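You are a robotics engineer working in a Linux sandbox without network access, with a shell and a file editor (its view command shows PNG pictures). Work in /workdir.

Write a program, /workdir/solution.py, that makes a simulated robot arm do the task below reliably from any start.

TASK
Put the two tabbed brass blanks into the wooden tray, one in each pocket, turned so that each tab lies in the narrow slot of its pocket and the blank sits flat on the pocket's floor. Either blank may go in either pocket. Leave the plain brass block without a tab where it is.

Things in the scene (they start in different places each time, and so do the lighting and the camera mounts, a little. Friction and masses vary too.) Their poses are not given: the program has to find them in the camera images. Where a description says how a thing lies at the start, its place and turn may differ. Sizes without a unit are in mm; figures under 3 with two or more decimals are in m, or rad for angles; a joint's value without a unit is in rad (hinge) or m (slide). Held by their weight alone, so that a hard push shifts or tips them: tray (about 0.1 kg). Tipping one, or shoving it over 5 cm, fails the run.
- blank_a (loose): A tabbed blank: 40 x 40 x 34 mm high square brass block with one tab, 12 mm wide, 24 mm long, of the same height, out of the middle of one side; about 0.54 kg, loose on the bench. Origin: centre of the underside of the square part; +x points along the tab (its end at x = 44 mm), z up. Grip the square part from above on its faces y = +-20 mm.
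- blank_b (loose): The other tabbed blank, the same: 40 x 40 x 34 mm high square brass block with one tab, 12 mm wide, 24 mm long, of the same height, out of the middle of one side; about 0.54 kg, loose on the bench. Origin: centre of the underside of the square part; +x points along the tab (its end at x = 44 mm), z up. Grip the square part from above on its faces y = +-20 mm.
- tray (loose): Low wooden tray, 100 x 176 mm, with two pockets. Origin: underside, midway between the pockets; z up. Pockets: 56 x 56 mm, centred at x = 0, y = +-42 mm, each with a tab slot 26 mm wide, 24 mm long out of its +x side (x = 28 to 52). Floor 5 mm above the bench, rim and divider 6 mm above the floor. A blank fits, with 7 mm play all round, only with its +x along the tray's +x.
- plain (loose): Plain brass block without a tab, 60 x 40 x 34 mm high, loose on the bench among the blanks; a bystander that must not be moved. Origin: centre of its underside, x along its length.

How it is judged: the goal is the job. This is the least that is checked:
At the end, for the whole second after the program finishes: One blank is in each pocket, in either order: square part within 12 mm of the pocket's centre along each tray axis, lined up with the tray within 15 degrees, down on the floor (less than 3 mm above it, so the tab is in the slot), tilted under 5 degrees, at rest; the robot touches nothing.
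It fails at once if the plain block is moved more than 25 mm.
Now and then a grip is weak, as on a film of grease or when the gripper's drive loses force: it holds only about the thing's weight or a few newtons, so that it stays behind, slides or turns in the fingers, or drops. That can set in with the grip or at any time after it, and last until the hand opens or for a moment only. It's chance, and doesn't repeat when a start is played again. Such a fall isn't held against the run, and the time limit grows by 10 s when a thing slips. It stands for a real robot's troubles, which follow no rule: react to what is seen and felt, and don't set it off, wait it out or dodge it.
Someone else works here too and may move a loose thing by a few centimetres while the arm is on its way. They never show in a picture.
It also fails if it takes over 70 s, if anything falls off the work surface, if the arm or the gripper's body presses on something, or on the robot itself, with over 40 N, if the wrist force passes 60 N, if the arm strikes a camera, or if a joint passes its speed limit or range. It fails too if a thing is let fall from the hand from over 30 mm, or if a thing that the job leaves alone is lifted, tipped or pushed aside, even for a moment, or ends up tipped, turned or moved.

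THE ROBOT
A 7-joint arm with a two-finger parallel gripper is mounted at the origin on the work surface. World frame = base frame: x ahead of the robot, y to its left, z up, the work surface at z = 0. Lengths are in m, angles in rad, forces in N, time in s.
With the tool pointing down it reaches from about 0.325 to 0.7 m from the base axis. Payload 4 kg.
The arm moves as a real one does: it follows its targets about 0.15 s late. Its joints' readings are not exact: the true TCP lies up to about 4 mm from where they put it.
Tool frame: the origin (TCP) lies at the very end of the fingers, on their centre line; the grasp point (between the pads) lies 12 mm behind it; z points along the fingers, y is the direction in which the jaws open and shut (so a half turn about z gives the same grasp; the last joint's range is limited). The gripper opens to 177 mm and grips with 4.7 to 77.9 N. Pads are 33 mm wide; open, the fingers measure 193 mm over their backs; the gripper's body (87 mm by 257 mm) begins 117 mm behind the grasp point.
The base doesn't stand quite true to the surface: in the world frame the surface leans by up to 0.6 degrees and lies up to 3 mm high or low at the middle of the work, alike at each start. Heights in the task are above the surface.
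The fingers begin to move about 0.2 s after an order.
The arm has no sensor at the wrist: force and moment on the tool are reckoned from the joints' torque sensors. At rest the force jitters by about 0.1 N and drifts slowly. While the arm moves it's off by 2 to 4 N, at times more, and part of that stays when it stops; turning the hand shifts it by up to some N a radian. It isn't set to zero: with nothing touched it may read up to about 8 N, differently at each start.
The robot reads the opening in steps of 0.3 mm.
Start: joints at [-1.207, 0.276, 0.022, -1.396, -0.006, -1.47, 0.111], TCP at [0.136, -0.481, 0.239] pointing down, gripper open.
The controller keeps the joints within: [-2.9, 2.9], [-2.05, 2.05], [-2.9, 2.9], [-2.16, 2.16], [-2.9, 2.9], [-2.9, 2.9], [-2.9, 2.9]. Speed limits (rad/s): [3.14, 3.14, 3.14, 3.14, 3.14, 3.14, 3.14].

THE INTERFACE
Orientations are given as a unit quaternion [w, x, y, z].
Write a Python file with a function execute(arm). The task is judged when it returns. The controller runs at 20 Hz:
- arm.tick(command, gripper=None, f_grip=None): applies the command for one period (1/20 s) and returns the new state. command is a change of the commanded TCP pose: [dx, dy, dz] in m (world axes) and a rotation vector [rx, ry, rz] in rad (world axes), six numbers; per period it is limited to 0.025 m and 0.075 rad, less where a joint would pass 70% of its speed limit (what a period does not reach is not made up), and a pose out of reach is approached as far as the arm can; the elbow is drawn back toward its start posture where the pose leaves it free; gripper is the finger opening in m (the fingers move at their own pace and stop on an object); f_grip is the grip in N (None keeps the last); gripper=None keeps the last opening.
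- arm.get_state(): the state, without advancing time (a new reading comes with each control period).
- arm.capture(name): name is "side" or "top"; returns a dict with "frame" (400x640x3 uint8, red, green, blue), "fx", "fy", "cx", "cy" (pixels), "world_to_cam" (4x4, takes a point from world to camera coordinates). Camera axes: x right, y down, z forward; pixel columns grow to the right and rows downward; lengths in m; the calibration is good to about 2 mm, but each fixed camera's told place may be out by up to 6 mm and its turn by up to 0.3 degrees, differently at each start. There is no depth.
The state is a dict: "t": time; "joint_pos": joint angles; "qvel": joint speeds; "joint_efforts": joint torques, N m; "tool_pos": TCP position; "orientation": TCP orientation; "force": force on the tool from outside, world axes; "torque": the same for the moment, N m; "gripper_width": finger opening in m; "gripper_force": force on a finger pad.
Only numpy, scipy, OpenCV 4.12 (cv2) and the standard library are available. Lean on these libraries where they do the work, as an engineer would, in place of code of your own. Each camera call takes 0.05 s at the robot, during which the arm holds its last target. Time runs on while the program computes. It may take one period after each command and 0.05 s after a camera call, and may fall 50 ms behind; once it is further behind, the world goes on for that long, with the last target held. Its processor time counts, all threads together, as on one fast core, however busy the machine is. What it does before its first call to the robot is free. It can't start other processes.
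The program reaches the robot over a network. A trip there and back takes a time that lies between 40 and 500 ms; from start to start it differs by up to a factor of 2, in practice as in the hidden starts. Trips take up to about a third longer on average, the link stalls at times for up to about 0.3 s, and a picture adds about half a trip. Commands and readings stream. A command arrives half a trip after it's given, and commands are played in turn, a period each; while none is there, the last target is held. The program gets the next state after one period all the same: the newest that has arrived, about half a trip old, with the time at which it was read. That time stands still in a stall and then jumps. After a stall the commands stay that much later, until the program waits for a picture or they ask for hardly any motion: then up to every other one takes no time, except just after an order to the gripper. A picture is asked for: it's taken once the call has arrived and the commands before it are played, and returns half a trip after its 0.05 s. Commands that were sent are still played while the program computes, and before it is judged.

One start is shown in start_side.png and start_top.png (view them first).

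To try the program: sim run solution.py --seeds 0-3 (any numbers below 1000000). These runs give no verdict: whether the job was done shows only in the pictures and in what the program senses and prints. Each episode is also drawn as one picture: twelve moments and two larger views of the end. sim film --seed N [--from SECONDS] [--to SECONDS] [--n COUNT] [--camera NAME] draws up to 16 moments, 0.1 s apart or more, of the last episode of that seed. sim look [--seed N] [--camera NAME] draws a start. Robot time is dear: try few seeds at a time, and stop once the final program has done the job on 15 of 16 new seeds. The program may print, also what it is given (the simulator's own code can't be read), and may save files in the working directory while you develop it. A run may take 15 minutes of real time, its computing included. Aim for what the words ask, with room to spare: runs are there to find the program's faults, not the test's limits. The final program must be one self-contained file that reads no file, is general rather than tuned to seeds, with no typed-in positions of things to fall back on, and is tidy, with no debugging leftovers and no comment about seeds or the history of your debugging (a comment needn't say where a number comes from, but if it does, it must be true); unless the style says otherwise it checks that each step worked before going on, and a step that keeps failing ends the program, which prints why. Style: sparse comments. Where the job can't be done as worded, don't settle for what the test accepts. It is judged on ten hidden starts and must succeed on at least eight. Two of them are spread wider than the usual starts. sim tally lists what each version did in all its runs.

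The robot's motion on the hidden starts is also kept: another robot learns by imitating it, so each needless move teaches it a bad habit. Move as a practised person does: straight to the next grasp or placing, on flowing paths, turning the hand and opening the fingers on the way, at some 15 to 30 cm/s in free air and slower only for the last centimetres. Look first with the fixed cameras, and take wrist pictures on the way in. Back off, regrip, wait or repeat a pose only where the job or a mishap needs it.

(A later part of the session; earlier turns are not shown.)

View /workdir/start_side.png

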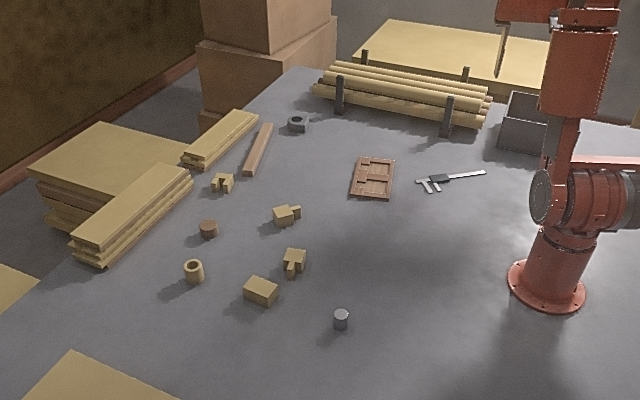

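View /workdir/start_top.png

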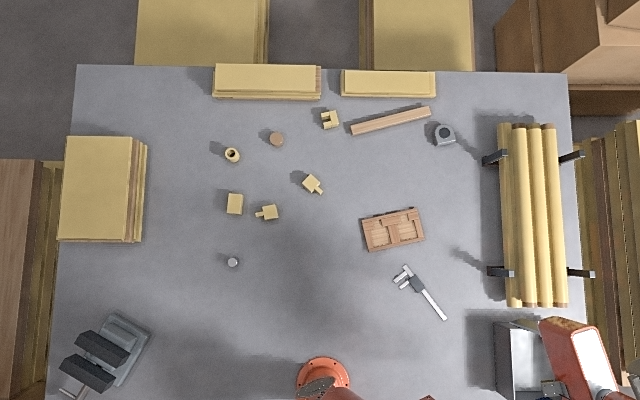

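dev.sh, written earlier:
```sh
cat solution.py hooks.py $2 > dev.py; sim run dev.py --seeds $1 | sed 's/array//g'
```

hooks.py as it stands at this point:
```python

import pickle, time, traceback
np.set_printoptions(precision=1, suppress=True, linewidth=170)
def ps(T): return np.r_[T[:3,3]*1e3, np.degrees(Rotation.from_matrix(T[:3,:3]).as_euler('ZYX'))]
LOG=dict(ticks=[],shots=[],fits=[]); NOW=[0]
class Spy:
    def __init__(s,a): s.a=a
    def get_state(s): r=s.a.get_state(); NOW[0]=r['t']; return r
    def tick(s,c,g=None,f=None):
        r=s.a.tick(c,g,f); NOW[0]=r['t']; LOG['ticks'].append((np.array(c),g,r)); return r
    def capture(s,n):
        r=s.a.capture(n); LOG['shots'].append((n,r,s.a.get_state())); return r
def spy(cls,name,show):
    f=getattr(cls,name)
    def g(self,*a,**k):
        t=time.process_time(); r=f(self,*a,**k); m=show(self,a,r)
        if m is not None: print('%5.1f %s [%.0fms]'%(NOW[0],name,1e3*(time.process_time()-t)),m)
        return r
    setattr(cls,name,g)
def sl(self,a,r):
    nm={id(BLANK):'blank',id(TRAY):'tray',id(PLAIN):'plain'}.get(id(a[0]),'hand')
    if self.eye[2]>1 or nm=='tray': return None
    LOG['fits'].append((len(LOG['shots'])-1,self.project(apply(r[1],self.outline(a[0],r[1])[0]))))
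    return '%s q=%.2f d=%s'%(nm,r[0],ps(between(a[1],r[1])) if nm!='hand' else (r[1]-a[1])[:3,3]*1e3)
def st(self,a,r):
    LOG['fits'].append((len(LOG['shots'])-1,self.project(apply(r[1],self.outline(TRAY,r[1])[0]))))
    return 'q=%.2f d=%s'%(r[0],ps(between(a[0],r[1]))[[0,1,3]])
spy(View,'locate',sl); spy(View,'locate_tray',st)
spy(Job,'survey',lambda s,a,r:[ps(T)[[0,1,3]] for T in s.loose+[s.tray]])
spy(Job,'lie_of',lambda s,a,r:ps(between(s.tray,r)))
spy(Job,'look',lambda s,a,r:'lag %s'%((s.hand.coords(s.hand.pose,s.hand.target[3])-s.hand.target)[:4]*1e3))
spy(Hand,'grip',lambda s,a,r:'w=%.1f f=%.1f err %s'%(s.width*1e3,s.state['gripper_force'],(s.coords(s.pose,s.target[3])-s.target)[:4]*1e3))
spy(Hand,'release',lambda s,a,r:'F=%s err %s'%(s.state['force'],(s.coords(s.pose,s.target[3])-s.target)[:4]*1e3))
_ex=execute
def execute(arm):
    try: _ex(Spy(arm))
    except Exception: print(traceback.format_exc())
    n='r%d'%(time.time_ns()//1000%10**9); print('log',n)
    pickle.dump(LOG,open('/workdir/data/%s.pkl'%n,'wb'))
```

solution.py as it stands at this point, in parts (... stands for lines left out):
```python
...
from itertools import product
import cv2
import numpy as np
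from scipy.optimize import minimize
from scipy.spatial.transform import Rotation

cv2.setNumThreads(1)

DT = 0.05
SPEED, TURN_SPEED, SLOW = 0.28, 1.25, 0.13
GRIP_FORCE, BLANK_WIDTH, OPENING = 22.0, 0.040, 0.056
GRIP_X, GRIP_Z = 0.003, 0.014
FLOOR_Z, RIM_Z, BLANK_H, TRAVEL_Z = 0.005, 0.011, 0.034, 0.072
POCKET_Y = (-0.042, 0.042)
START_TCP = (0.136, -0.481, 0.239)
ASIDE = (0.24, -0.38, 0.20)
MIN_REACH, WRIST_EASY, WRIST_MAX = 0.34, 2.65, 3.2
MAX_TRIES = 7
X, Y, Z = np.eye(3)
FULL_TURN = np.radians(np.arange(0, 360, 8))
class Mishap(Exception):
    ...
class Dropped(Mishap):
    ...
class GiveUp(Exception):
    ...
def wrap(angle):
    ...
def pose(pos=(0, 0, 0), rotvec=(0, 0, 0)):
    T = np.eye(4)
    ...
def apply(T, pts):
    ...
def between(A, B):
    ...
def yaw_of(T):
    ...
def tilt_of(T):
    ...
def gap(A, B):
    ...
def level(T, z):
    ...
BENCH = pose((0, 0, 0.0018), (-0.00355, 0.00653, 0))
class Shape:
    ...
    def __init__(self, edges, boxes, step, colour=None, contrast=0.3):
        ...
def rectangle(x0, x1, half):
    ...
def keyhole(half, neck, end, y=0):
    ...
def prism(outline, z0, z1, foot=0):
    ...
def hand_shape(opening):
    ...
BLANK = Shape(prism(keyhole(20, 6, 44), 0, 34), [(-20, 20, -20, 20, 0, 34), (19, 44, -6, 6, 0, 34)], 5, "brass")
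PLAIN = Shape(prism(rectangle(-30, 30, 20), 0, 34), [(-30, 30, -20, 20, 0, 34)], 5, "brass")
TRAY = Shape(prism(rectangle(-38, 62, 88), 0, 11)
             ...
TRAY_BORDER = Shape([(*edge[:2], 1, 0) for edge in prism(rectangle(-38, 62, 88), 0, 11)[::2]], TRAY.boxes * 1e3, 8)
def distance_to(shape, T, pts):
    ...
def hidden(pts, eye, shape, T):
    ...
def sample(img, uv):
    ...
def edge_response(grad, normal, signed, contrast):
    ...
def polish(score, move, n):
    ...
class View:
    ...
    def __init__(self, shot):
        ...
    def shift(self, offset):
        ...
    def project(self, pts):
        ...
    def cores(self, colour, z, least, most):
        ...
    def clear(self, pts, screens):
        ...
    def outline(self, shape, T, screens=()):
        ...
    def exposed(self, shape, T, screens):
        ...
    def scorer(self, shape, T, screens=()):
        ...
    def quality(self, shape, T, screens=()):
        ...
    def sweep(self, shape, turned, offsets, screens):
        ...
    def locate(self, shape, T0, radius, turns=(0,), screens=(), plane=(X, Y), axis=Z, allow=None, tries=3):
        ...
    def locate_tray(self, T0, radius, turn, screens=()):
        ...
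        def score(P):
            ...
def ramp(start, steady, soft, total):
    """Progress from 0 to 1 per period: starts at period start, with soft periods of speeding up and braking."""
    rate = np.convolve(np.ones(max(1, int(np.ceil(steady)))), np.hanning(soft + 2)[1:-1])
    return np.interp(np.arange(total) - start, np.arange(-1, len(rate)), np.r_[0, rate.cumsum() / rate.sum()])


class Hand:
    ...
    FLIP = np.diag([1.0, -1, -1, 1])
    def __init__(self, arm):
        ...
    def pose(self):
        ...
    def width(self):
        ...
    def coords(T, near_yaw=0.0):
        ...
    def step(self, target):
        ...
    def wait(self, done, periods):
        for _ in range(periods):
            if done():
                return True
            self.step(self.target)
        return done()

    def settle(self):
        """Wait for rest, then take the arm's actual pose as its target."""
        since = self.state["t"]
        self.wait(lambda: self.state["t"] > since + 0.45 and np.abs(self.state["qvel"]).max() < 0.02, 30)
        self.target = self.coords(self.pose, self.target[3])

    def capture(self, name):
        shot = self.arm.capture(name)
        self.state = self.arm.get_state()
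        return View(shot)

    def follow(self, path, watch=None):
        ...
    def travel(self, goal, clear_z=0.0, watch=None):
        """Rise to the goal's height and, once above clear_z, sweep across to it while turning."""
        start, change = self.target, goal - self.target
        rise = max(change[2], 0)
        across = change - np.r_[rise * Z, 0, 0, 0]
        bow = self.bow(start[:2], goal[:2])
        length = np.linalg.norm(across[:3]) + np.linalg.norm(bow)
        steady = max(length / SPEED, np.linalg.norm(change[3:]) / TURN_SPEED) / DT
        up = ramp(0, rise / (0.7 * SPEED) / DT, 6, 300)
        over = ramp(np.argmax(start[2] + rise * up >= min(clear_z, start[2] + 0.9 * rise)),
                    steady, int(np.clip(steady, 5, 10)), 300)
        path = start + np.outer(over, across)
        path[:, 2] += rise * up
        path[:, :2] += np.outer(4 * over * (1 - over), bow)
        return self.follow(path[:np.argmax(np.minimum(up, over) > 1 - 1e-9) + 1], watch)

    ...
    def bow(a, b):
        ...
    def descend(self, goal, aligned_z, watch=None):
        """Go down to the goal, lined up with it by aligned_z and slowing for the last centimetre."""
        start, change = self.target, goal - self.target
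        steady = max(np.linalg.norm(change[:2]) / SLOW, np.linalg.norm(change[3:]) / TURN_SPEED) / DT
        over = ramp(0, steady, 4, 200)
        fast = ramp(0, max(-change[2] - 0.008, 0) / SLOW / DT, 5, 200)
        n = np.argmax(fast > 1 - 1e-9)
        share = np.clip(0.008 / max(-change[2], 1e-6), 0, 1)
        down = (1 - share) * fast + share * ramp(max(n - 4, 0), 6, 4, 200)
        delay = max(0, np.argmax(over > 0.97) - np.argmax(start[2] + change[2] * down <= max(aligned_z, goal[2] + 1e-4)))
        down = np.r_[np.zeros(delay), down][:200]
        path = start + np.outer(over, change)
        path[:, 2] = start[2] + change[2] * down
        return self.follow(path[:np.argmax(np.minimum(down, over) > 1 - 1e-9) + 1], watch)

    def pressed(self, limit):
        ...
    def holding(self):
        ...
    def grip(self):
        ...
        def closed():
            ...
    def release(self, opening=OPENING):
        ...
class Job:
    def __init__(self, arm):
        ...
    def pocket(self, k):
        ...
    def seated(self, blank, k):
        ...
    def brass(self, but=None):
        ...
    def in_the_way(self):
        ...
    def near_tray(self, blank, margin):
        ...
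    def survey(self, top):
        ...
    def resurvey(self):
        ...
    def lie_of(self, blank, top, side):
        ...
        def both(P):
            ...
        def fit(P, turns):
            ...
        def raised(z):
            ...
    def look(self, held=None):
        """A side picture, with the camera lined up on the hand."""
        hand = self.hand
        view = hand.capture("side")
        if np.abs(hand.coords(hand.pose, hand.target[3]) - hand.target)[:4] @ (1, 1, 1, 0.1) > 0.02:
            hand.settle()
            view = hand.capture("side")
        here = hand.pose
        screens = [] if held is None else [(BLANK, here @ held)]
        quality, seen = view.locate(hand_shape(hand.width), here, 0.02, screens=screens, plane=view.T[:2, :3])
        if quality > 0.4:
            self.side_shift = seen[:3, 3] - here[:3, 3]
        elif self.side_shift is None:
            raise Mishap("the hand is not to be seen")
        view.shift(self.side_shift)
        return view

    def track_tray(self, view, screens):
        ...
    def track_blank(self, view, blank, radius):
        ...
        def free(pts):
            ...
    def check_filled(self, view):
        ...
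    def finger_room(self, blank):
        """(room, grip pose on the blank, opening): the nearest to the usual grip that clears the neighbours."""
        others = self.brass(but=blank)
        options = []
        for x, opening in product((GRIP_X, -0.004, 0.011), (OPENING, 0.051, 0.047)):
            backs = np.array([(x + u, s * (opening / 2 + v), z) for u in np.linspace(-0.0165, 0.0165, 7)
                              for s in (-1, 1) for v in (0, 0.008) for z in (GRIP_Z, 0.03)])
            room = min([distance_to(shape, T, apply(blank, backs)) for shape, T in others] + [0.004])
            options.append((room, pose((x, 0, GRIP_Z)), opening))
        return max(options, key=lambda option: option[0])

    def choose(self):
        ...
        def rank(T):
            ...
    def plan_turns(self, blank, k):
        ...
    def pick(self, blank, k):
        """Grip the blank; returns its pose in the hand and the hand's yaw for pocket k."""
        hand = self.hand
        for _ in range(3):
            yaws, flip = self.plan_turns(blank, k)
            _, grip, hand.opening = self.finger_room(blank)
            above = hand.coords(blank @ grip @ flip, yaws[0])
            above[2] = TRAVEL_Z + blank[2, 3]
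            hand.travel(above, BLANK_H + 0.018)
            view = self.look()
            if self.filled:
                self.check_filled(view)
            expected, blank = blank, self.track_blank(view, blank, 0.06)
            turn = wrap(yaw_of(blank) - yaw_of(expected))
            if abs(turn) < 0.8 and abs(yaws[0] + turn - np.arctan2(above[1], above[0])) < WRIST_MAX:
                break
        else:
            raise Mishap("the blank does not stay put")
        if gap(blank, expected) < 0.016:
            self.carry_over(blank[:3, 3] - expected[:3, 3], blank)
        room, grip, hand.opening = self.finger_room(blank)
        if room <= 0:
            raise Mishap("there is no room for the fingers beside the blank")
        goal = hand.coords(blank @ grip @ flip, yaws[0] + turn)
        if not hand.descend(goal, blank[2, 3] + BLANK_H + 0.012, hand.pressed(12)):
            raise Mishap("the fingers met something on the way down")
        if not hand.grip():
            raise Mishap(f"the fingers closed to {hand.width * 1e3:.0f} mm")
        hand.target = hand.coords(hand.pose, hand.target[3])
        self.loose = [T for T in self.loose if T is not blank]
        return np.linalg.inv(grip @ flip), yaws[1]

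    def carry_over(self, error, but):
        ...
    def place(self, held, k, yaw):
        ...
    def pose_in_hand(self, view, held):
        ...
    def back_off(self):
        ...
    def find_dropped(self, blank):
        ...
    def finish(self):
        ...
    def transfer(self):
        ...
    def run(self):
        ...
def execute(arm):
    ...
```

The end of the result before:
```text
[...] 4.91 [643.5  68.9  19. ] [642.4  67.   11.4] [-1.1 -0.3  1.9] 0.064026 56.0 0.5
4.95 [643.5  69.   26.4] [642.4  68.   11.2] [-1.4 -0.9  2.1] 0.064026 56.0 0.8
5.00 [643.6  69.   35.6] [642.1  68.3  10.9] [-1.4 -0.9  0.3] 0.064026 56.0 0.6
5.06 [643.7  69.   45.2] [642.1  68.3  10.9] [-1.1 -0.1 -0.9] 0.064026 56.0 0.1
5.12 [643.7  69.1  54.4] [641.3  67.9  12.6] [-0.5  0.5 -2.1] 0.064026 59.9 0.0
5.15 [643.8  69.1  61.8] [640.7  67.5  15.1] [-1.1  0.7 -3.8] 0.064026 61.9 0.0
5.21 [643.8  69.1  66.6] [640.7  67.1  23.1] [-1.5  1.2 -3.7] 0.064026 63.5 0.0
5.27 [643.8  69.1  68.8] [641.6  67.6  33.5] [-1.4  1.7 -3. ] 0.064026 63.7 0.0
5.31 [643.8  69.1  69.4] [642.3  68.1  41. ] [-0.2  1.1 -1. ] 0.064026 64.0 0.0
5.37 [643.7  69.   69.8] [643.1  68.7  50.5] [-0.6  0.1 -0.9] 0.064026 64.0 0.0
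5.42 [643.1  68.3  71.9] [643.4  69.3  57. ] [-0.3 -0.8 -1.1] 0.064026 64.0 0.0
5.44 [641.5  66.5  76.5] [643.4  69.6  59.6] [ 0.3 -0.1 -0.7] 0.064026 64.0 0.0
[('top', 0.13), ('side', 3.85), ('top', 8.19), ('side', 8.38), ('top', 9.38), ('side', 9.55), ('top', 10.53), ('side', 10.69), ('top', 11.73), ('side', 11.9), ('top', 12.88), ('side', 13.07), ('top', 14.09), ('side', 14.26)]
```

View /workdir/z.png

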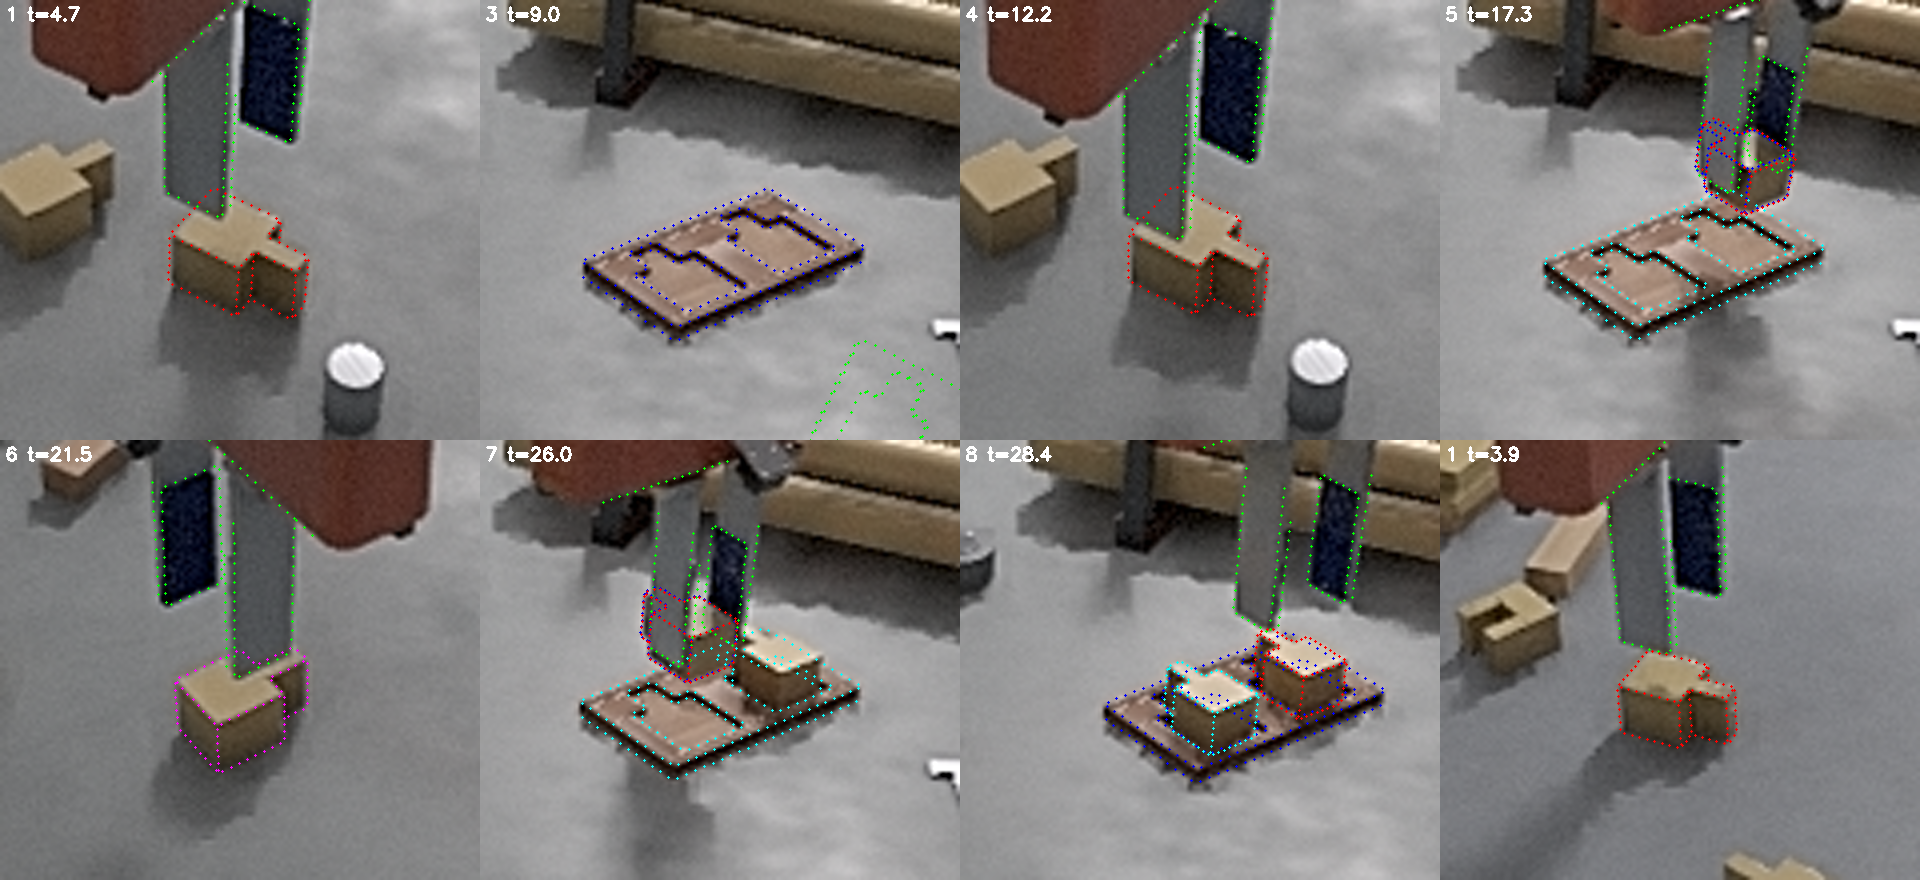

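```bash
cd /workdir; cat > probe4.py <<'E'
import numpy as np,pickle
def execute(arm):
    cmd=np.array([.1357,-.4812,.239]); out=[]
    def move(p,r=0):
        d=np.array(p)-cmd; n=int(max(np.linalg.norm(d)/.3*20*1.5,20))
        for k in np.diff((1-np.cos(np.linspace(0,np.pi,n+1)))/2): arm.tick([*d*k,0,0,r*k],.056)
        cmd[:]=p
        for _ in range(22): arm.tick([0]*6)
    for p,r in[((.4,0,.08),1.3),((.65,0,.08),0)]:
        move(p,r)
        for ax in range(3):
            d=np.eye(3)[ax]*.01; L=[]
            for i in range(28):
                s=arm.tick([*(d if i==0 else 0*d),0,0,0]); L.append((s['t'],*(s['tool_pos']-cmd)))
            cmd+=d; L=np.array(L); print(p[0],ax,' '.join('%.1f'%x for x in L[:,1+ax]*1e3))
            if ax==2: print('   x',' '.join('%.1f'%x for x in L[:,1]*1e3))
E
sim run probe4.py --seeds 0
```

```text
seed 0: ran (16.02 s)
  peaks (forces smoothed over 0.04 s; joint_speed as a share of its limit): {'wrist_N': 2.13, 'joint_speed': 0.3}
  printed:
    0.4 0 0.1 0.1 0.1 0.3 5.7 9.4 10.0 10.2 10.3 10.4 10.4 10.3 10.2 10.2 10.1 10.1 10.1 10.0 10.0 10.0 10.0 10.0 10.0 10.0 10.0 10.0 10.0 10.0
    0.4 1 -0.1 -0.1 -0.0 0.4 1.7 4.7 9.6 12.7 12.6 11.7 11.2 10.8 10.6 10.4 10.3 10.1 10.0 10.0 9.9 9.9 9.9 9.9 9.9 9.9 9.9 9.9 9.9 9.9
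    0.4 2 -0.5 -0.5 -0.4 0.8 3.6 5.6 6.9 7.9 8.4 8.6 8.8 9.0 9.2 9.3 9.4 9.5 9.6 9.7 9.8 9.9 10.0 10.1 10.2 10.3 10.4 10.5 10.4 10.2
       x -0.1 -0.1 -0.1 -0.2 0.0 0.4 0.3 0.1 -0.0 -0.1 -0.1 -0.1 -0.1 -0.1 -0.0 -0.0 0.0 0.1 0.1 0.1 0.1 0.2 0.2 0.2 0.3 0.3 0.3 0.2
    0.65 0 0.1 0.1 0.0 0.3 5.3 8.4 9.1 9.5 9.8 9.9 10.0 10.0 10.0 10.0 10.0 10.0 10.0 10.0 10.0 10.0 10.0 10.0 10.0 10.0 10.0 10.0 10.1 10.1
    0.65 1 -0.1 -0.1 -0.1 0.3 2.1 6.1 9.8 11.3 11.0 10.7 10.4 10.2 9.8 9.5 9.2 8.9 8.8 9.0 9.1 9.2 9.2 9.3 9.5 9.6 9.7 9.8 9.9 9.9
    0.65 2 -0.6 -0.6 -0.6 -0.2 1.8 3.4 5.6 6.6 7.4 7.9 8.2 8.6 8.8 9.0 9.1 9.2 9.3 9.4 9.4 9.4 9.5 9.5 9.5 9.5 9.5 9.5 9.5 9.5
       x -0.0 0.0 0.0 -0.3 -0.9 -1.0 -0.7 -0.6 -0.5 -0.5 -0.4 -0.3 -0.3 -0.2 -0.2 -0.2 -0.1 -0.1 -0.1 -0.1 -0.1 -0.1 -0.1 -0.1 -0.0 -0.0 -0.0 -0.0
seed 0 drawn, picture: /workdir/pics/film_21_0.png
1 run
```

```bash
cd /workdir; cat > id.py <<'E'
import pickle,glob,numpy as np
from scipy import signal,optimize
import cv2
np.set_printoptions(precision=2,suppress=True,linewidth=170)
# command i plays from (t of state i)+const; fit azimuth on runs between captures
data=[]
for f in glob.glob('data/r8*.pkl'):
    L=pickle.load(open(f,'rb'));c=np.array([.1357,-.4812,.239]);C=[];S=[]
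    for d,g,s in L['ticks']:
        c=c+d[:3];C.append(np.arctan2(c[1],c[0]));S.append((s['t'],np.arctan2(s['tool_pos'][1],s['tool_pos'][0]),s['force'][2]))
    S=np.array(S);C=np.array(C)
    cuts=[0]+[np.searchsorted(S[:,0],s['t']) for _,_,s in L['shots']]+[len(S)]
    T=np.zeros(len(S))
    for a,b in zip(cuts,cuts[1:]):
        if b>a: T[a:b]=np.median(S[a:b,0]-.05*np.arange(b-a))+.05*np.arange(b-a)
    k=S[:,0]<(5.3 if len(S)>300 else 4.5)
    if len(S)>300:k|=S[:,0]>9
    data.append((T,C,S,k))
def sysof(p): w,z,tau,b=p[:4];return signal.lti([b*w,w*w],np.polymul([tau,1],[1,2*z*w,w*w]))
def sim(p,T,C):
    t=np.arange(0,T[-1]+2,.01);u=C[np.clip(np.searchsorted(T,t)-1,0,None)]
    return t,signal.lsim(sysof(p),u-u[0],t)[1]+u[0]
def res(p):
    r=[]
    for i,(T,C,S,k) in enumerate(data):
        t,y=sim(p,T,C);r.append((np.interp(S[:,0]-p[4+i],t,y)-S[:,1])[k]*500)
    return np.concatenate(r)
o=optimize.least_squares(res,[12,.3,.05,.1]+[.1]*len(data),loss='soft_l1',diff_step=1e-2);print(o.x,np.std(o.fun))
def test(name,rate):
    pos=np.r_[0,np.cumsum(rate)]*.05;T=np.arange(len(pos))*.05
    t,y=sim(o.x,T,pos);e=(y-pos[-1])*1e3;v=np.gradient(e,.01)
    bad=(abs(e)>1.5)|(abs(v)>20);print(name,'cmd %.2f settle %.2f over %.1f'%(T[-1],t[bad][-1],e.max()), 'v at end+.05,.15,.25',np.interp(T[-1]+np.array([.05,.15,.25]),t,v))
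box=np.ones(30)*.28
for n,k in dict(h10=np.hanning(12),h14=np.hanning(16),h18=np.hanning(20),h22=np.hanning(24),b11=np.ones(11),b11h5=np.convolve(np.ones(11),np.hanning(7)),b10b4=np.convolve(np.ones(10),np.ones(4)),b12b4=np.convolve(np.ones(12),np.ones(4)),
   sk16=np.linspace(0,1,18)*(1-np.linspace(0,1,18))**2).items():
    k=np.trim_zeros(k);test(n,np.convolve(box,k/k.sum()))
E
python3 id.py
```

```text
[11.7   0.38  0.14  0.25  0.05  0.04] 10.307067848707268
h10 cmd 1.95 settle 2.11 over 0.1 v at end+.05,.15,.25 [86.7  22.98 -1.64]
h14 cmd 2.15 settle 2.29 over 0.0 v at end+.05,.15,.25 [39.78  9.27  1.3 ]
h18 cmd 2.35 settle 2.45 over 0.0 v at end+.05,.15,.25 [21.96  6.32  2.38]
h22 cmd 2.55 settle 2.61 over 0.0 v at end+.05,.15,.25 [14.06  4.63  2.03]
b11 cmd 2.00 settle 2.23 over 0.0 v at end+.05,.15,.25 [91.96 44.17 12.19]
b11h5 cmd 2.20 settle 2.35 over 0.0 v at end+.05,.15,.25 [46.52 15.22  2.32]
b10b4 cmd 2.10 settle 2.28 over 0.0 v at end+.05,.15,.25 [62.35 22.81  4.22]
b12b4 cmd 2.20 settle 2.37 over 0.0 v at end+.05,.15,.25 [53.07 20.3   4.03]
sk16 cmd 2.25 settle 2.34 over 0.0 v at end+.05,.15,.25 [17.55  6.14  2.72]
```

```bash
cd /workdir; python3 - <<'E'
import pickle,cv2,numpy as np
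from solution import *
L=pickle.load(open('data/r831831694.pkl','rb'))
cv2.imwrite('z.png',cv2.resize(np.hstack([L['shots'][i][1]['frame'][...,::-1] for i in(2,3)]),None,fx=1.5,fy=1.5))
v=View(L['shots'][2][1])
for c in v.cores('brass',.034,.012,.036): print(c[:2,3],v.locate(BLANK,c,.014,FULL_TURN,tries=1)[0],v.locate(BLANK,c,.014,FULL_TURN)[0],v.locate(PLAIN,c,.014,FULL_TURN[:23])[0])
E
```

View /workdir/z.png

```text
[ 0.78190952 -0.0407618 ] 0.43611324177124233 0.43611324177124233 0.4907444736466041
[0.76773044 0.03297003] 0.4880052065412948 0.4880052065412948 0.5638613860735129
[0.63606973 0.05152813] 0.43486092664666937 0.43486092664666937 0.5700736132976346
[0.49523346 0.19031817] 0.7296202123023577 0.7296202123023577 0.5401296214529574
[0.40720025 0.09723151] 0.4386982342561934 0.4585361938292324 0.7552448801480642
[ 0.41152744 -0.34202746] 0.4472413119306134 0.4472413119306134 0.4338388820382542
[ 0.40362907 -0.25858444] 0.40790331267811036 0.40790331267811036 0.42325018374846696
```

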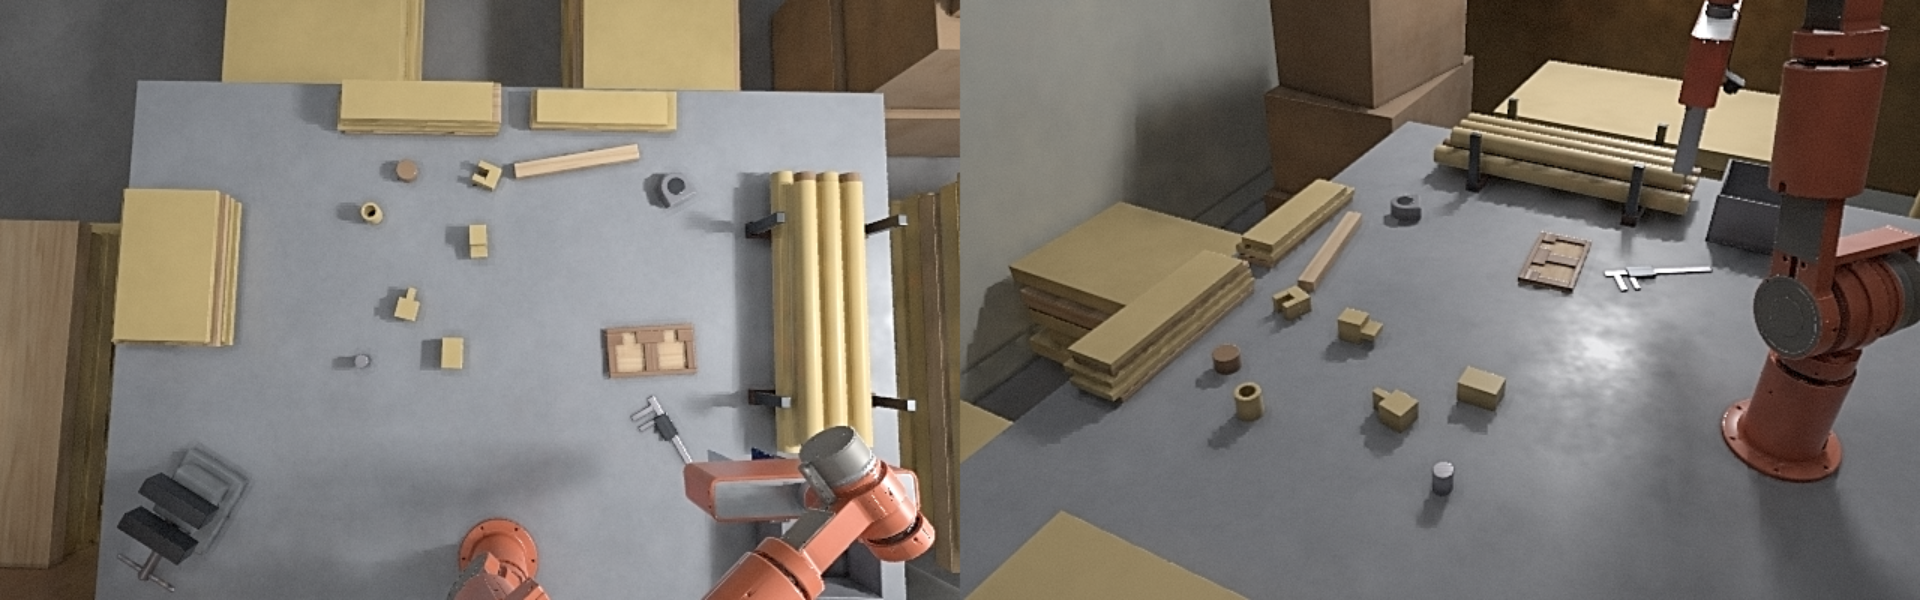

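```bash
cd /workdir; python3 - <<'E'
s=open('solution.py').read()
def rep(a,b):
    global s
    assert s.count(a)==1,a
    s=s.replace(a,b)
rep('''    """Progress from 0 to 1 per period: starts at period start, with soft periods of speeding up and braking."""
    rate = np.convolve(np.ones(max(1, int(np.ceil(steady)))), np.hanning(soft + 2)[1:-1])
''','''    """Progress from 0 to 1 per period, from period start on. Changes of speed take soft periods
    and taper off, so that the arm does not swing past its goal."""
    s = np.linspace(0, 1, soft + 2)[1:-1]
    rate = np.convolve(np.ones(max(1, int(np.ceil(steady)))), s * (1 - s) ** 2)
''')
rep('int(np.clip(steady, 5, 10))','int(np.clip(2 * steady, 8, 18))')
rep('/ DT, 6, 300)','/ DT, 8, 300)')
rep('over = ramp(0, steady, 4, 200)','over = ramp(0, steady, 10, 200)')
rep('np.argmax(over > 0.97)','np.argmax((1 - over) * steady < 0.1) + 2')
rep('/ DT, 5, 200)','/ DT, 6, 200)')
rep('0.040, 0.056','0.040, 0.060')
rep('(OPENING, 0.051, 0.047)','(OPENING, 0.054, 0.048)')
rep('''        view = hand.capture("side")
        if np.abs(hand.coords(hand.pose, hand.target[3]) - hand.target)[:4] @ (1, 1, 1, 0.1) > 0.02:
''','''        hand.follow([hand.target] * 2)
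        view = hand.capture("side")
        if hand.astray():
''')
rep('''    def settle(self):''','''    def astray(self):
        """Whether the arm is still moving, or has fallen short of its target."""
        off = np.abs(self.coords(self.pose, self.target[3]) - self.target)
        return np.abs(self.state["qvel"][:4]).max() > 0.06 or off[:3].max() > 0.006 or off[3] > 0.03

    def settle(self):''')
rep('since + 0.45','since + 0.3')
open('solution.py','w').write(s)
h=open('hooks.py').read()
h=h.replace("'lag %s'%((s.hand.coords(s.hand.pose,s.hand.target[3])-s.hand.target)[:4]*1e3))","'lag %s qv %s'%((s.hand.coords(s.hand.pose,s.hand.target[3])-s.hand.target)[:4]*1e3,s.hand.state['qvel']*500))")
h=h.replace("    return 'q=%.2f d=%s'%(r[0],ps(between(a[0],r[1]))[[0,1,3]])","    if self.eye[2]<1: return 'q=%.2f d=%s'%(r[0],ps(between(a[0],r[1]))[[0,1,3]])")
open('hooks.py','w').write(h)
E
sh dev.sh 0,3
```

```text
seed 0: ran (28.85 s, 0.89 s of it while the program computed)
  peaks (forces smoothed over 0.04 s; joint_speed as a share of its limit): {'wrist_N': 9.2, 'joint_speed': 0.46}
  printed:
      0.1 survey [2102ms] [([ 529.3,  210.7, -118.4]), ([428.3, 198.8, 172.5]), ([ 499.4, -307. ,  -28. ])]
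      6.8 locate [24ms] hand q=0.78 d=[ 0.5  1.2 -1.1]
      6.8 look [152ms] lag [-0.1  0.4 -0.   0.8] qv [ 29.6   4.8 -50.1   7.   10.7   0.  -12.7]
      6.8 locate [28ms] blank q=0.63 d=[ 8.7 -1.1  0.   0.6  0.   0. ]
      6.8 locate [140ms] blank q=0.63 d=[ 8.7 -1.1  0.   0.6  0.   0. ]
      8.5 grip [14ms] w=39.8 f=22.0 err [-0.7 -2.2 -0.6 -4.6]
     14.4 locate [28ms] hand q=0.67 d=[-2.7  1.  -2.7]
     14.4 look [134ms] lag [ 0. -0.  0. -0.] qv [-22.1 -10.   38.   -8.6 -25.    3.   17.5]
     14.4 locate [20ms] blank q=0.61 d=[-0.2  0.   0.  -0.   0.  -0. ]
     14.4 locate [52ms] blank q=0.63 d=[ 0.5  0.  -0.9 -0.  -1.1  0. ]
     14.4 locate_tray [104ms] q=0.72 d=[-7.9  2.4  0.1]
     16.0 release [12ms] F=[-3.2  2.1 -2.8] err [ 0.4 -0.8  0.   0.3]
     19.4 locate [20ms] hand q=0.75 d=[ 0.6  0.6 -0.4]
     19.4 look [65ms] lag [-0.3  1.   0.8  2.2] qv [-20.6   0.7  26.3  -0.1 -15.8   0.3  15. ]
     19.4 locate_tray [80ms] q=0.71 d=[-5.5  1.1  0.2]
     19.4 locate [32ms] blank q=0.63 d=[-2.7  1.8  0.   2.3  0.   0. ]
     19.4 locate [20ms] blank q=0.65 d=[-0.7 -2.2  0.  -0.1  0.   0. ]
     19.4 locate [108ms] blank q=0.65 d=[-0.7 -2.2  0.  -0.1  0.   0. ]
     20.9 grip [13ms] w=39.8 f=21.9 err [ 1.3 -0.1 -0.8  1.3]
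     24.3 locate [27ms] hand q=0.73 d=[-2.3  1.2 -2.7]
     24.3 look [64ms] lag [-1.7 -0.2  0.9 -0.6] qv [ 4.2  2.  -3.4  1.7  3.  -0.2 -0.2]
     24.3 locate [20ms] blank q=0.56 d=[ 2.1 -0.   0.  -0.   0.   0. ]
     24.3 locate [64ms] blank q=0.59 d=[ 4.  -0.  -1.2 -0.  -3.   0. ]
     24.3 locate_tray [112ms] q=0.71 d=[ 6.  -1.6  0.5]
     26.0 release [17ms] F=[-4.   0.9 -1.6] err [-0.6 -0.3  1.2 -1.2]
     27.4 locate [20ms] hand q=0.70 d=[-1.2  1.4 -2.3]
     27.4 look [59ms] lag [-1.2  0.4  0.  -0.6] qv [-4.8 -1.7 -5.5 -0.4  2.  -3.2 -2.2]
     27.4 locate_tray [96ms] q=0.67 d=[-1.8 -1.5 -0.8]
     27.4 locate [60ms] blank q=0.63 d=[-2.5  3.7  0.   0.7  0.   0. ]
     27.4 locate [40ms] blank q=0.69 d=[-4.1  2.4  0.   2.1  0.   0. ]
    Both blanks sit in their pockets.
    log r104756270
seed 3: ran (29.46 s, 0.55 s of it while the program computed)
  peaks (forces smoothed over 0.04 s; joint_speed as a share of its limit): {'wrist_N': 8.76, 'joint_speed': 0.26}; upsets: ['blank_a was moved 25 mm at 2.9 s']
  printed:
      0.1 survey [688ms] [([503.3, 169.7, -13.8]), ([ 647.9,   56.4, -178.1]), ([ 407.2, -307.9,    5.6])]
      5.9 locate [23ms] hand q=0.77 d=[ 2.1 -2.4  4.1]
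      5.9 look [147ms] lag [ 0.3 -3.   0.  -4.5] qv [  3.5   2.6 -23.    4.5  12.6   0.2  -8.5]
      5.9 locate [32ms] blank q=0.57 d=[ 3.7 -8.   0.   0.9  0.   0. ]
      5.9 locate [120ms] blank q=0.57 d=[ 3.7 -8.   0.   0.9  0.   0. ]
      7.4 grip [14ms] w=39.8 f=22.4 err [-0.4 -3.2 -0.3 -4.3]
     13.1 locate [16ms] hand q=0.67 d=[ 0.2 -4.4  5.5]
     13.1 look [135ms] lag [-0. -0.  0. -0.] qv [-16.6  -7.1  26.2  -5.9 -15.1   1.8  11.9]
     13.1 locate [16ms] blank q=0.80 d=[ 0.  0.  0. -0.  0. -0.]
     13.1 locate [44ms] blank q=0.82 d=[-0.1  0.   0.  -0.  -1.  -0. ]
     13.1 locate_tray [100ms] q=0.66 d=[-0.8 10.3 -1.5]
     14.7 release [14ms] F=[-0.4 -1.  -0.9] err [ 0.6 -1.3 -0.1 -0.2]
     20.3 locate [24ms] hand q=0.76 d=[ 3.7 -1.2  3.6]
     20.3 look [134ms] lag [ 0.5 -2.1  0.  -3.2] qv [ 23.3   3.7 -35.1   6.6  13.5   0.2 -12.6]
     20.3 locate_tray [96ms] q=0.64 d=[-3.  -6.   0.8]
     20.3 locate [56ms] blank q=0.60 d=[-1.4 -0.9  0.   4.4  0.   0. ]
     20.3 locate [28ms] blank q=0.65 d=[-17.4  16.3   0.    1.1   0.    0. ]
     20.3 locate [124ms] blank q=0.65 d=[-17.4  16.4   0.    0.9   0.    0. ]
     22.1 grip [14ms] w=39.8 f=22.0 err [ 0.  -2.9 -0.5 -5.2]
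     25.2 locate [24ms] hand q=0.69 d=[ 0.6 -3.7  4.9]
     25.2 look [64ms] lag [ 0.7  0.8  0.5 -0.2] qv [-4.4  0.2  7.4 -0.3  0.4 -0.  -0.2]
     25.2 locate [20ms] blank q=0.54 d=[ 0.5 -0.   0.  -0.   0.  -0. ]
     25.2 locate [56ms] blank q=0.55 d=[ 0.8 -0.  -0.6 -0.  -0.4 -0. ]
     25.2 locate_tray [104ms] q=0.67 d=[ 2.5  4.5 -0.6]
     26.7 release [14ms] F=[-0.7  0.6 -1.1] err [ 1.7 -0.5  0.8  0.9]
     28.0 locate [20ms] hand q=0.75 d=[ 1.7 -3.   4.7]
     28.0 look [66ms] lag [ 0.  1. -1.  2.] qv [-1.2 -3.8  0.2  5.9 -1.3 -6.1  1.2]
     28.0 locate_tray [104ms] q=0.58 d=[-1.  -1.2  0.1]
     28.0 locate [84ms] blank q=0.65 d=[-1.9 -0.3  0.   1.1  0.   0. ]
     28.0 locate [40ms] blank q=0.78 d=[0.7 1.1 0.  0.1 0.  0. ]
    Both blanks sit in their pockets.
    log r103308662
seed 0 drawn, picture: /workdir/pics/film_23_0.png
seed 3 drawn, picture: /workdir/pics/film_23_3.png
2 run
```

```bash
cd /workdir; python3 - <<'E'
s=open('solution.py').read()
def rep(a,b):
    global s
    assert s.count(a)==1,a
    s=s.replace(a,b)
rep('return np.abs(self.state["qvel"][:4]).max() > 0.06 or off[:3].max() > 0.006 or off[3] > 0.03','return off[:3].max() > 0.005 or off[3] > 0.03')
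a=s.index('        """Wait for rest, then');b=s.index('    def capture')
s=s[:a]+'''        """Wait for the arm to arrive; if it stays short, take its actual pose as the target."""
        if not self.wait(lambda: not self.astray(), 14):
            self.target = self.coords(self.pose, self.target[3])
        self.follow([self.target] * 3)

'''+s[b:]
rep('''        hand.target = hand.coords(hand.pose, hand.target[3])
''','')
open('solution.py','w').write(s)
h=open('hooks.py').read()
h=h.replace(" qv %s'%((s.hand.coords(s.hand.pose,s.hand.target[3])-s.hand.target)[:4]*1e3,s.hand.state['qvel']*500))","'%((s.hand.coords(s.hand.pose,s.hand.target[3])-s.hand.target)[:4]*1e3))")
h=h.replace("_ex=execute","""JOB=[]
spy(Job,'__init__',lambda s,a,r:JOB.append(s))
def truth():
    j=JOB[0];print('END t=%.1f'%NOW[0]);sv=Job.survey
    def s2(self,top):
        sv(self,top);print('TOP',[(ps(between(self.tray,T))-(0,np.sign(between(self.tray,T)[1,3])*42,0,0,0,0))[[0,1,3]] for T in [pose((T[:3,3]+34e-3*Z-top.eye)*.005/(.034-top.eye[2]))@T for T in self.loose]])
    Job.survey=s2
    j.resurvey();print('filled',j.filled)
_ex=execute""").replace("try: _ex(Spy(arm))","try: _ex(Spy(arm)); truth()")
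open('hooks.py','w').write(h)
E
sh dev.sh 0,1,2,4
```

```text
seed 0: ran (27.51 s, 1.32 s of it while the program computed)
  peaks (forces smoothed over 0.04 s; joint_speed as a share of its limit): {'wrist_N': 7.79, 'joint_speed': 0.46}
  printed:
      0.1 survey [2397ms] [([ 529.3,  210.7, -118.4]), ([428.3, 198.8, 172.5]), ([ 499.4, -307. ,  -28. ])]
      5.3 locate [40ms] hand q=0.78 d=[ 0.4  0.6 -0.5]
      5.3 look [105ms] lag [-0.3 -1.  -0.4  1.2]
      5.3 locate [40ms] blank q=0.63 d=[ 9.  -2.5  0.   0.7  0.   0. ]
      5.3 locate [163ms] blank q=0.63 d=[ 9.  -2.5  0.   0.7  0.   0. ]
      6.9 grip [15ms] w=40.1 f=21.9 err [-1.8 -1.1 -1.4 -3.9]
     11.1 locate [32ms] hand q=0.66 d=[-1.6  1.5 -2.6]
     11.1 look [78ms] lag [ 0.3 -0.1 -1.6  0.2]
     11.1 locate [24ms] blank q=0.73 d=[-3. -0. -0.  0.  0.  0.]
     11.1 locate [64ms] blank q=0.73 d=[-3.6 -0.   0.1 -0.  -0.1  0. ]
     11.1 locate_tray [112ms] q=0.73 d=[-8.7  1.5  0.2]
     12.6 release [10ms] F=[-3.8  2.4 -3.2] err [-0.1 -1.2 -1.6  0.9]
     16.0 locate [22ms] hand q=0.74 d=[ 0.5  0.9 -0.7]
     16.0 look [67ms] lag [-0.5  0.5  0.2  1.9]
     16.0 locate_tray [72ms] q=0.71 d=[-4.6  0.9  0.2]
     16.0 locate [24ms] blank q=0.63 d=[-2.2  1.3  0.   1.8  0.   0. ]
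     16.0 locate [20ms] blank q=0.62 d=[ 1.1 -1.1  0.  -0.   0.   0. ]
     16.0 locate [84ms] blank q=0.62 d=[ 1.1 -1.1  0.  -0.   0.   0. ]
     17.4 grip [15ms] w=40.1 f=21.9 err [ 0.8 -0.5 -1.8  0.9]
     20.6 locate [34ms] hand q=0.73 d=[-2.5  1.1 -2.7]
     20.6 look [81ms] lag [-0.6 -1.   0.   1.1]
     20.6 locate [24ms] blank q=0.54 d=[ 2. -0.  0.  0.  0.  0.]
     20.6 locate [70ms] blank q=0.56 d=[ 2.2 -0.  -0.5  0.  -0.2 -0. ]
     20.6 locate_tray [115ms] q=0.72 d=[ 5.8 -0.6  0.3]
     22.1 release [9ms] F=[-3.8  2.3 -2.4] err [ 0.3 -0.9  0.3  0.4]
     23.5 locate [24ms] hand q=0.71 d=[-1.7  1.4 -2.6]
     23.5 look [104ms] lag [-0.   0.3 -1.1  1.5]
     23.5 locate_tray [84ms] q=0.67 d=[-1.1 -1.9 -0.8]
     23.5 locate [44ms] blank q=0.62 d=[-2.5  2.4  0.   2.5  0.   0. ]
     23.5 locate [36ms] blank q=0.70 d=[-4.2  2.7  0.   2.2  0.   0. ]
    Both blanks sit in their pockets.
    END t=23.5
     25.8 survey [619ms] [([ 517. , -267.7,  -27. ]), ([ 476.6, -343.1,  -27.3]), ([ 499.3, -307.6,  -27.5])]
    TOP [([-3.7,  2.6,  0.5]), ([-4.8,  1.4,  0.2])]
     25.8 locate_tray [68ms] q=0.66 d=[-8.5  0.5 -0.5]
     25.8 lie_of [396ms] [-4.3 44.8  5.   1.6  0.   0. ]
     25.8 lie_of [411ms] [ -4.2 -39.9   5.   -0.    0.    0. ]
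    filled {0, 1}
    log r209037302
seed 1: ran (29.35 s, 1.3 s of it while the program computed)
  peaks (forces smoothed over 0.04 s; joint_speed as a share of its limit): {'wrist_N': 8.55, 'joint_speed': 0.56}
  printed:
      0.1 survey [1181ms] [([534.9, 128.4, 119.5]), ([392.4, 373.3, -66.3]), ([443. , -73.4,  26.2])]
      4.3 locate [32ms] hand q=0.73 d=[ 0.3 -1.   1.2]
      4.3 look [89ms] lag [-0.1 -2.9 -0.4 -4. ]
      4.3 locate [28ms] blank q=0.64 d=[-4.1  0.9  0.  -0.3  0.   0. ]
      4.3 locate [136ms] blank q=0.64 d=[-4.1  0.9  0.  -0.3  0.   0. ]
      5.9 grip [12ms] w=39.8 f=22.0 err [-1.6 -0.5 -1.3  1.8]
    The blank slipped out of the fingers.
      7.2 release [17ms] F=[ 2.5 -1.  -1.2] err [-0.9 -0.2 -0.  -0. ]
      8.0 locate [32ms] hand q=0.75 d=[-0.3 -0.6  0.5]
      8.0 look [78ms] lag [-0.4 -0.3 -0.4  0.2]
      8.0 locate [28ms] blank q=0.60 d=[0.7 0.5 0.  0.1 0.  0. ]
      8.0 locate [223ms] blank q=0.60 d=[0.7 0.5 0.  0.1 0.  0. ]
      8.8 locate [36ms] hand q=0.72 d=[ 0.4 -0.3  0.6]
      8.8 look [86ms] lag [-0.5  1.5 -0.5  2.3]
      8.8 locate [32ms] blank q=0.65 d=[0.1 0.8 0.  0.1 0.  0. ]
      8.8 locate [167ms] blank q=0.65 d=[0.1 0.8 0.  0.1 0.  0. ]
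     10.2 grip [12ms] w=39.8 f=22.0 err [-0.  -0.2 -0.5  2. ]
     13.0 locate [20ms] hand q=0.69 d=[ 0.2 -0.8  1.1]
     13.0 look [63ms] lag [-0.5 -0.1 -0.4 -1.5]
     13.0 locate [20ms] blank q=0.57 d=[-1.3  0.   0.   0.   0.  -0. ]
     13.0 locate [40ms] blank q=0.57 d=[-1.4  0.  -0.3 -0.   1.  -0. ]
     13.0 locate_tray [104ms] q=0.67 d=[-1.  -4.7 -0.9]
     14.5 release [10ms] F=[-6.1 -0.9 -1.2] err [ 0.6 -0.7 -0.9  0.2]
     17.7 locate [36ms] hand q=0.69 d=[1.4 0.1 0.6]
     17.7 look [79ms] lag [-0.1 -0.5 -0.4  1.1]
     17.7 locate [28ms] blank q=0.69 d=[4.7 0.  0.  0.6 0.  0. ]
     17.7 locate [139ms] blank q=0.69 d=[4.7 0.  0.  0.6 0.  0. ]
     19.2 grip [13ms] w=39.8 f=22.0 err [-0.4 -0.4 -1.1  0.1]
     22.1 locate [20ms] hand q=0.65 d=[ 0.7 -1.   1.5]
     22.1 look [64ms] lag [-1.4 -1.1 -0.2 -2.1]
     22.1 locate [16ms] blank q=0.48 d=[1.5 0.  0.  0.  0.  0. ]
     22.1 locate [60ms] blank q=0.50 d=[ 0.6  0.  -0.9  0.  -2.9  0. ]
     22.1 locate_tray [92ms] q=0.65 d=[-0.4  0.9  0. ]
     23.5 release [10ms] F=[0.5 6.1 1.1] err [ 0.7 -0.5  0.1  0.5]
     24.8 locate [27ms] hand q=0.79 d=[ 0.7  0.4 -0. ]
     24.8 look [72ms] lag [-0.9  0.4 -1.5  1.2]
     24.8 locate_tray [104ms] q=0.63 d=[-1.6 -3.4 -0.1]
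     24.8 locate [56ms] blank q=0.69 d=[-0.   2.7  0.  -1.2  0.   0. ]
     24.8 locate [40ms] blank q=0.73 d=[-0.8  3.5  0.  -1.1  0.   0. ]
    Both blanks sit in their pockets.
    END t=24.8
     27.5 survey [780ms] [([423. , -33.6,  25.6]), ([ 459.4, -110.1,   25.3]), ([443. , -73.6,  25.5])]
    TOP [([-0.9,  3. ,  0.1]), ([-1. ,  2.7, -0.2])]
     27.5 locate_tray [104ms] q=0.59 d=[-2.9 -6.5 -0.2]
     27.5 lie_of [520ms] [-0.9 45.1  5.  -0.2  0.   0. ]
     27.5 lie_of [584ms] [  0.7 -41.3   5.5   0.5  -1.5  -4.5]
    filled {0, 1}
    log r224090047
seed 2: ran (27.77 s, 1.01 s of it while the program computed)
  peaks (forces smoothed over 0.04 s; joint_speed as a share of its limit): {'wrist_N': 8.71, 'joint_speed': 0.31}; upsets: ['blank_a was moved 19 mm at 3.1 s']
  printed:
      0.2 survey [631ms] [([659.3,  83.4,  27.5]), ([625.6, 238.1, 177.2]), ([ 525.4, -157.4,  -23.4])]
      4.3 locate [26ms] hand q=0.69 d=[10.1  4.8  0.1]
      4.3 look [89ms] lag [-0.4 -0.9 -0.3  0.7]
      4.3 locate [28ms] blank q=0.69 d=[ 2.6 -7.5  0.  -1.7  0.   0. ]
      4.3 locate [132ms] blank q=0.69 d=[ 2.6 -7.5  0.  -1.7  0.   0. ]
      6.0 grip [15ms] w=39.8 f=21.9 err [-1.9  1.6 -1.5  4.2]
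      8.6 locate [24ms] hand q=0.67 d=[ 6.8  3.4 -0.1]
      8.6 look [68ms] lag [-0.4  0.  -0.5 -1.7]
      8.6 locate [20ms] blank q=0.43 d=[ 5.4  0.   0.  -0.   0.  -0. ]
      8.6 locate [68ms] blank q=0.41 d=[ 3.  -0.   0.   0.   5.9 -0. ]
      8.6 locate_tray [104ms] q=0.63 d=[-8.1  3.2  0.2]
     10.3 release [13ms] F=[-0.1  0.4 -4.5] err [ 0.8 -1.  -0.2  0.3]
     14.6 locate [32ms] hand q=0.65 d=[9.1 3.8 0.7]
     14.6 look [75ms] lag [-0.5 -1.2  0.   0.1]
     14.6 locate_tray [104ms] q=0.63 d=[-2.8 -0.3 -1. ]
     14.6 locate [24ms] blank q=0.68 d=[-2.   2.2  0.   0.8  0.   0. ]
     14.6 locate [20ms] blank q=0.62 d=[15.8 -7.5  0.  -2.   0.   0. ]
     14.6 locate [92ms] blank q=0.62 d=[15.8 -7.5  0.  -2.   0.   0. ]
     16.3 grip [13ms] w=40.3 f=21.7 err [-1.9 -0.9 -1.5 -1.1]
     20.6 locate [20ms] hand q=0.71 d=[8.9 3.2 1.3]
     20.6 look [54ms] lag [-0.2  0.  -0.4 -1.2]
     20.6 locate [16ms] blank q=0.48 d=[ 3.4  0.   0.   0.   0.  -0. ]
     20.6 locate [48ms] blank q=0.50 d=[-2.5 -0.   0.1  0.   9.1 -0. ]
     20.6 locate_tray [68ms] q=0.64 d=[-0.9  0.9  0.1]
     22.1 release [8ms] F=[ 1.  -1.3 -3.2] err [ 0.5 -1.1 -1.4  0.5]
     23.3 locate [24ms] hand q=0.75 d=[8.6 4.1 0.1]
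     23.3 look [66ms] lag [-0.  -0.7 -0.7 -0.6]
     23.3 locate_tray [83ms] q=0.56 d=[ 2.1 -3.5  0.2]
     23.3 locate [28ms] blank q=0.70 d=[-1.4  3.3  0.   3.2  0.   0. ]
     23.3 locate [40ms] blank q=0.68 d=[-5.2  4.9  0.   0.4  0.   0. ]
    Both blanks sit in their pockets.
    END t=23.3
     25.9 survey [592ms] [([ 539.1, -112.9,  -23.1]), ([ 507.8, -193. ,  -24.3]), ([ 526.3, -157.3,  -24.1])]
    TOP [([-7.3,  4.2,  1. ]), ([-3.2,  2.7, -0.1])]
     25.9 locate_tray [100ms] q=0.54 d=[-10.7  -0.6   0.1]
     25.9 lie_of [619ms] [-7.2 46.1  5.   1.   0.   0. ]
     25.9 lie_of [563ms] [ -2.4 -38.5   5.    0.3   0.    0. ]
    filled {0, 1}
    log r209291793
seed 4: ran (26.17 s, 1.06 s of it while the program computed)
  peaks (forces smoothed over 0.04 s; joint_speed as a share of its limit): {'wrist_N': 8.21, 'joint_speed': 0.45}
  printed:
      0.1 survey [1030ms] [([437.1, 123. , 130. ]), ([ 614.3,  289.2, -118.9]), ([ 506.6, -230.3,  -24.3])]
      4.5 locate [20ms] hand q=0.74 d=[ 2.   1.  -0.2]
      4.5 look [79ms] lag [-0.  -1.6 -0.5 -0.9]
      4.5 locate [24ms] blank q=0.61 d=[ 2.8 -2.7  0.   1.2  0.   0. ]
      4.5 locate [123ms] blank q=0.61 d=[ 2.8 -2.7  0.   1.2  0.   0. ]
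      6.1 grip [12ms] w=39.8 f=22.0 err [-2.6  1.2 -1.3  4.3]
      9.7 locate [28ms] hand q=0.67 d=[-0.1  1.2 -1.5]
      9.7 look [80ms] lag [ 0.3 -0.3 -1.8 -1. ]
      9.7 locate [20ms] blank q=0.36 d=[-2.3 -0.   0.   0.   0.   0. ]
      9.7 locate [68ms] blank q=0.37 d=[  6.7  -0.    1.1   0.  -34.7  -0. ]
      9.7 locate_tray [116ms] q=0.62 d=[0.2 7.7 0.5]
     11.2 release [9ms] F=[-0.3 -0.4  0.2] err [-0.6 -0.7 -1.4  0.4]
     14.7 locate [16ms] hand q=0.70 d=[ 0.8  0.4 -0. ]
     14.7 look [56ms] lag [-0.4  0.7  0.1  1.9]
     14.7 locate_tray [64ms] q=0.62 d=[-3.3  1.9 -0.6]
     14.7 locate [24ms] blank q=0.63 d=[-6.   2.6  0.   1.6  0.   0. ]
     14.7 locate [23ms] blank q=0.64 d=[-1.3 -2.2  0.  -0.2  0.   0. ]
     14.7 locate [120ms] blank q=0.64 d=[-1.3 -2.2  0.  -0.2  0.   0. ]
     16.1 grip [14ms] w=39.8 f=21.9 err [ 0.5 -0.7 -2.1  1.1]
     19.3 locate [28ms] hand q=0.68 d=[ 1.3  2.2 -1.9]
     19.3 look [85ms] lag [-0.6  0.   0.2  2.6]
     19.3 locate [32ms] blank q=0.43 d=[ 0.6  0.  -0.  -0.   0.  -0. ]
     19.3 locate [91ms] blank q=0.44 d=[ 4.3  0.  -0.6  0.  -6.   0. ]
     19.3 locate_tray [128ms] q=0.61 d=[ 2.7 -4.   0.7]
     20.8 release [7ms] F=[ 0.1 -1.1 -0.7] err [ 0.5 -0.8  0.   0.4]
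     22.0 locate [16ms] hand q=0.71 d=[ 1.3  2.3 -1.9]
     22.0 look [52ms] lag [-0.6  0.3 -1.7  1.3]
     22.0 locate_tray [71ms] q=0.57 d=[-0.3 -0.1 -0.6]
     22.0 locate [24ms] blank q=0.64 d=[-6.   2.7  0.   1.9  0.   0. ]
     22.0 locate [24ms] blank q=0.66 d=[-2.   0.3  0.   1.3  0.   0. ]
    Both blanks sit in their pockets.
    END t=22.0
     24.3 survey [934ms] [([ 521.6, -189.9,  -25.6]), ([ 482.4, -262.8,  -24. ]), ([ 506.8, -229.9,  -24.3])]
    TOP [([-3.9,  1.2, -1.3]), ([-9.6,  3. ,  0.3])]
     24.3 locate_tray [116ms] q=0.55 d=[-0.5  5.1  0.9]
     24.3 lie_of [568ms] [-1.3 39.9  5.9 -0.6 -3.4 -5.7]
     24.3 lie_of [587ms] [ -8.9 -38.7   5.   -0.8   0.    0. ]
    filled {0}
    log r202477542
seed 0 drawn, picture: /workdir/pics/film_27_0.png
seed 1 drawn, picture: /workdir/pics/film_27_1.png
seed 2 drawn, picture: /workdir/pics/film_27_2.png
seed 4 drawn, picture: /workdir/pics/film_27_4.png
4 run
```

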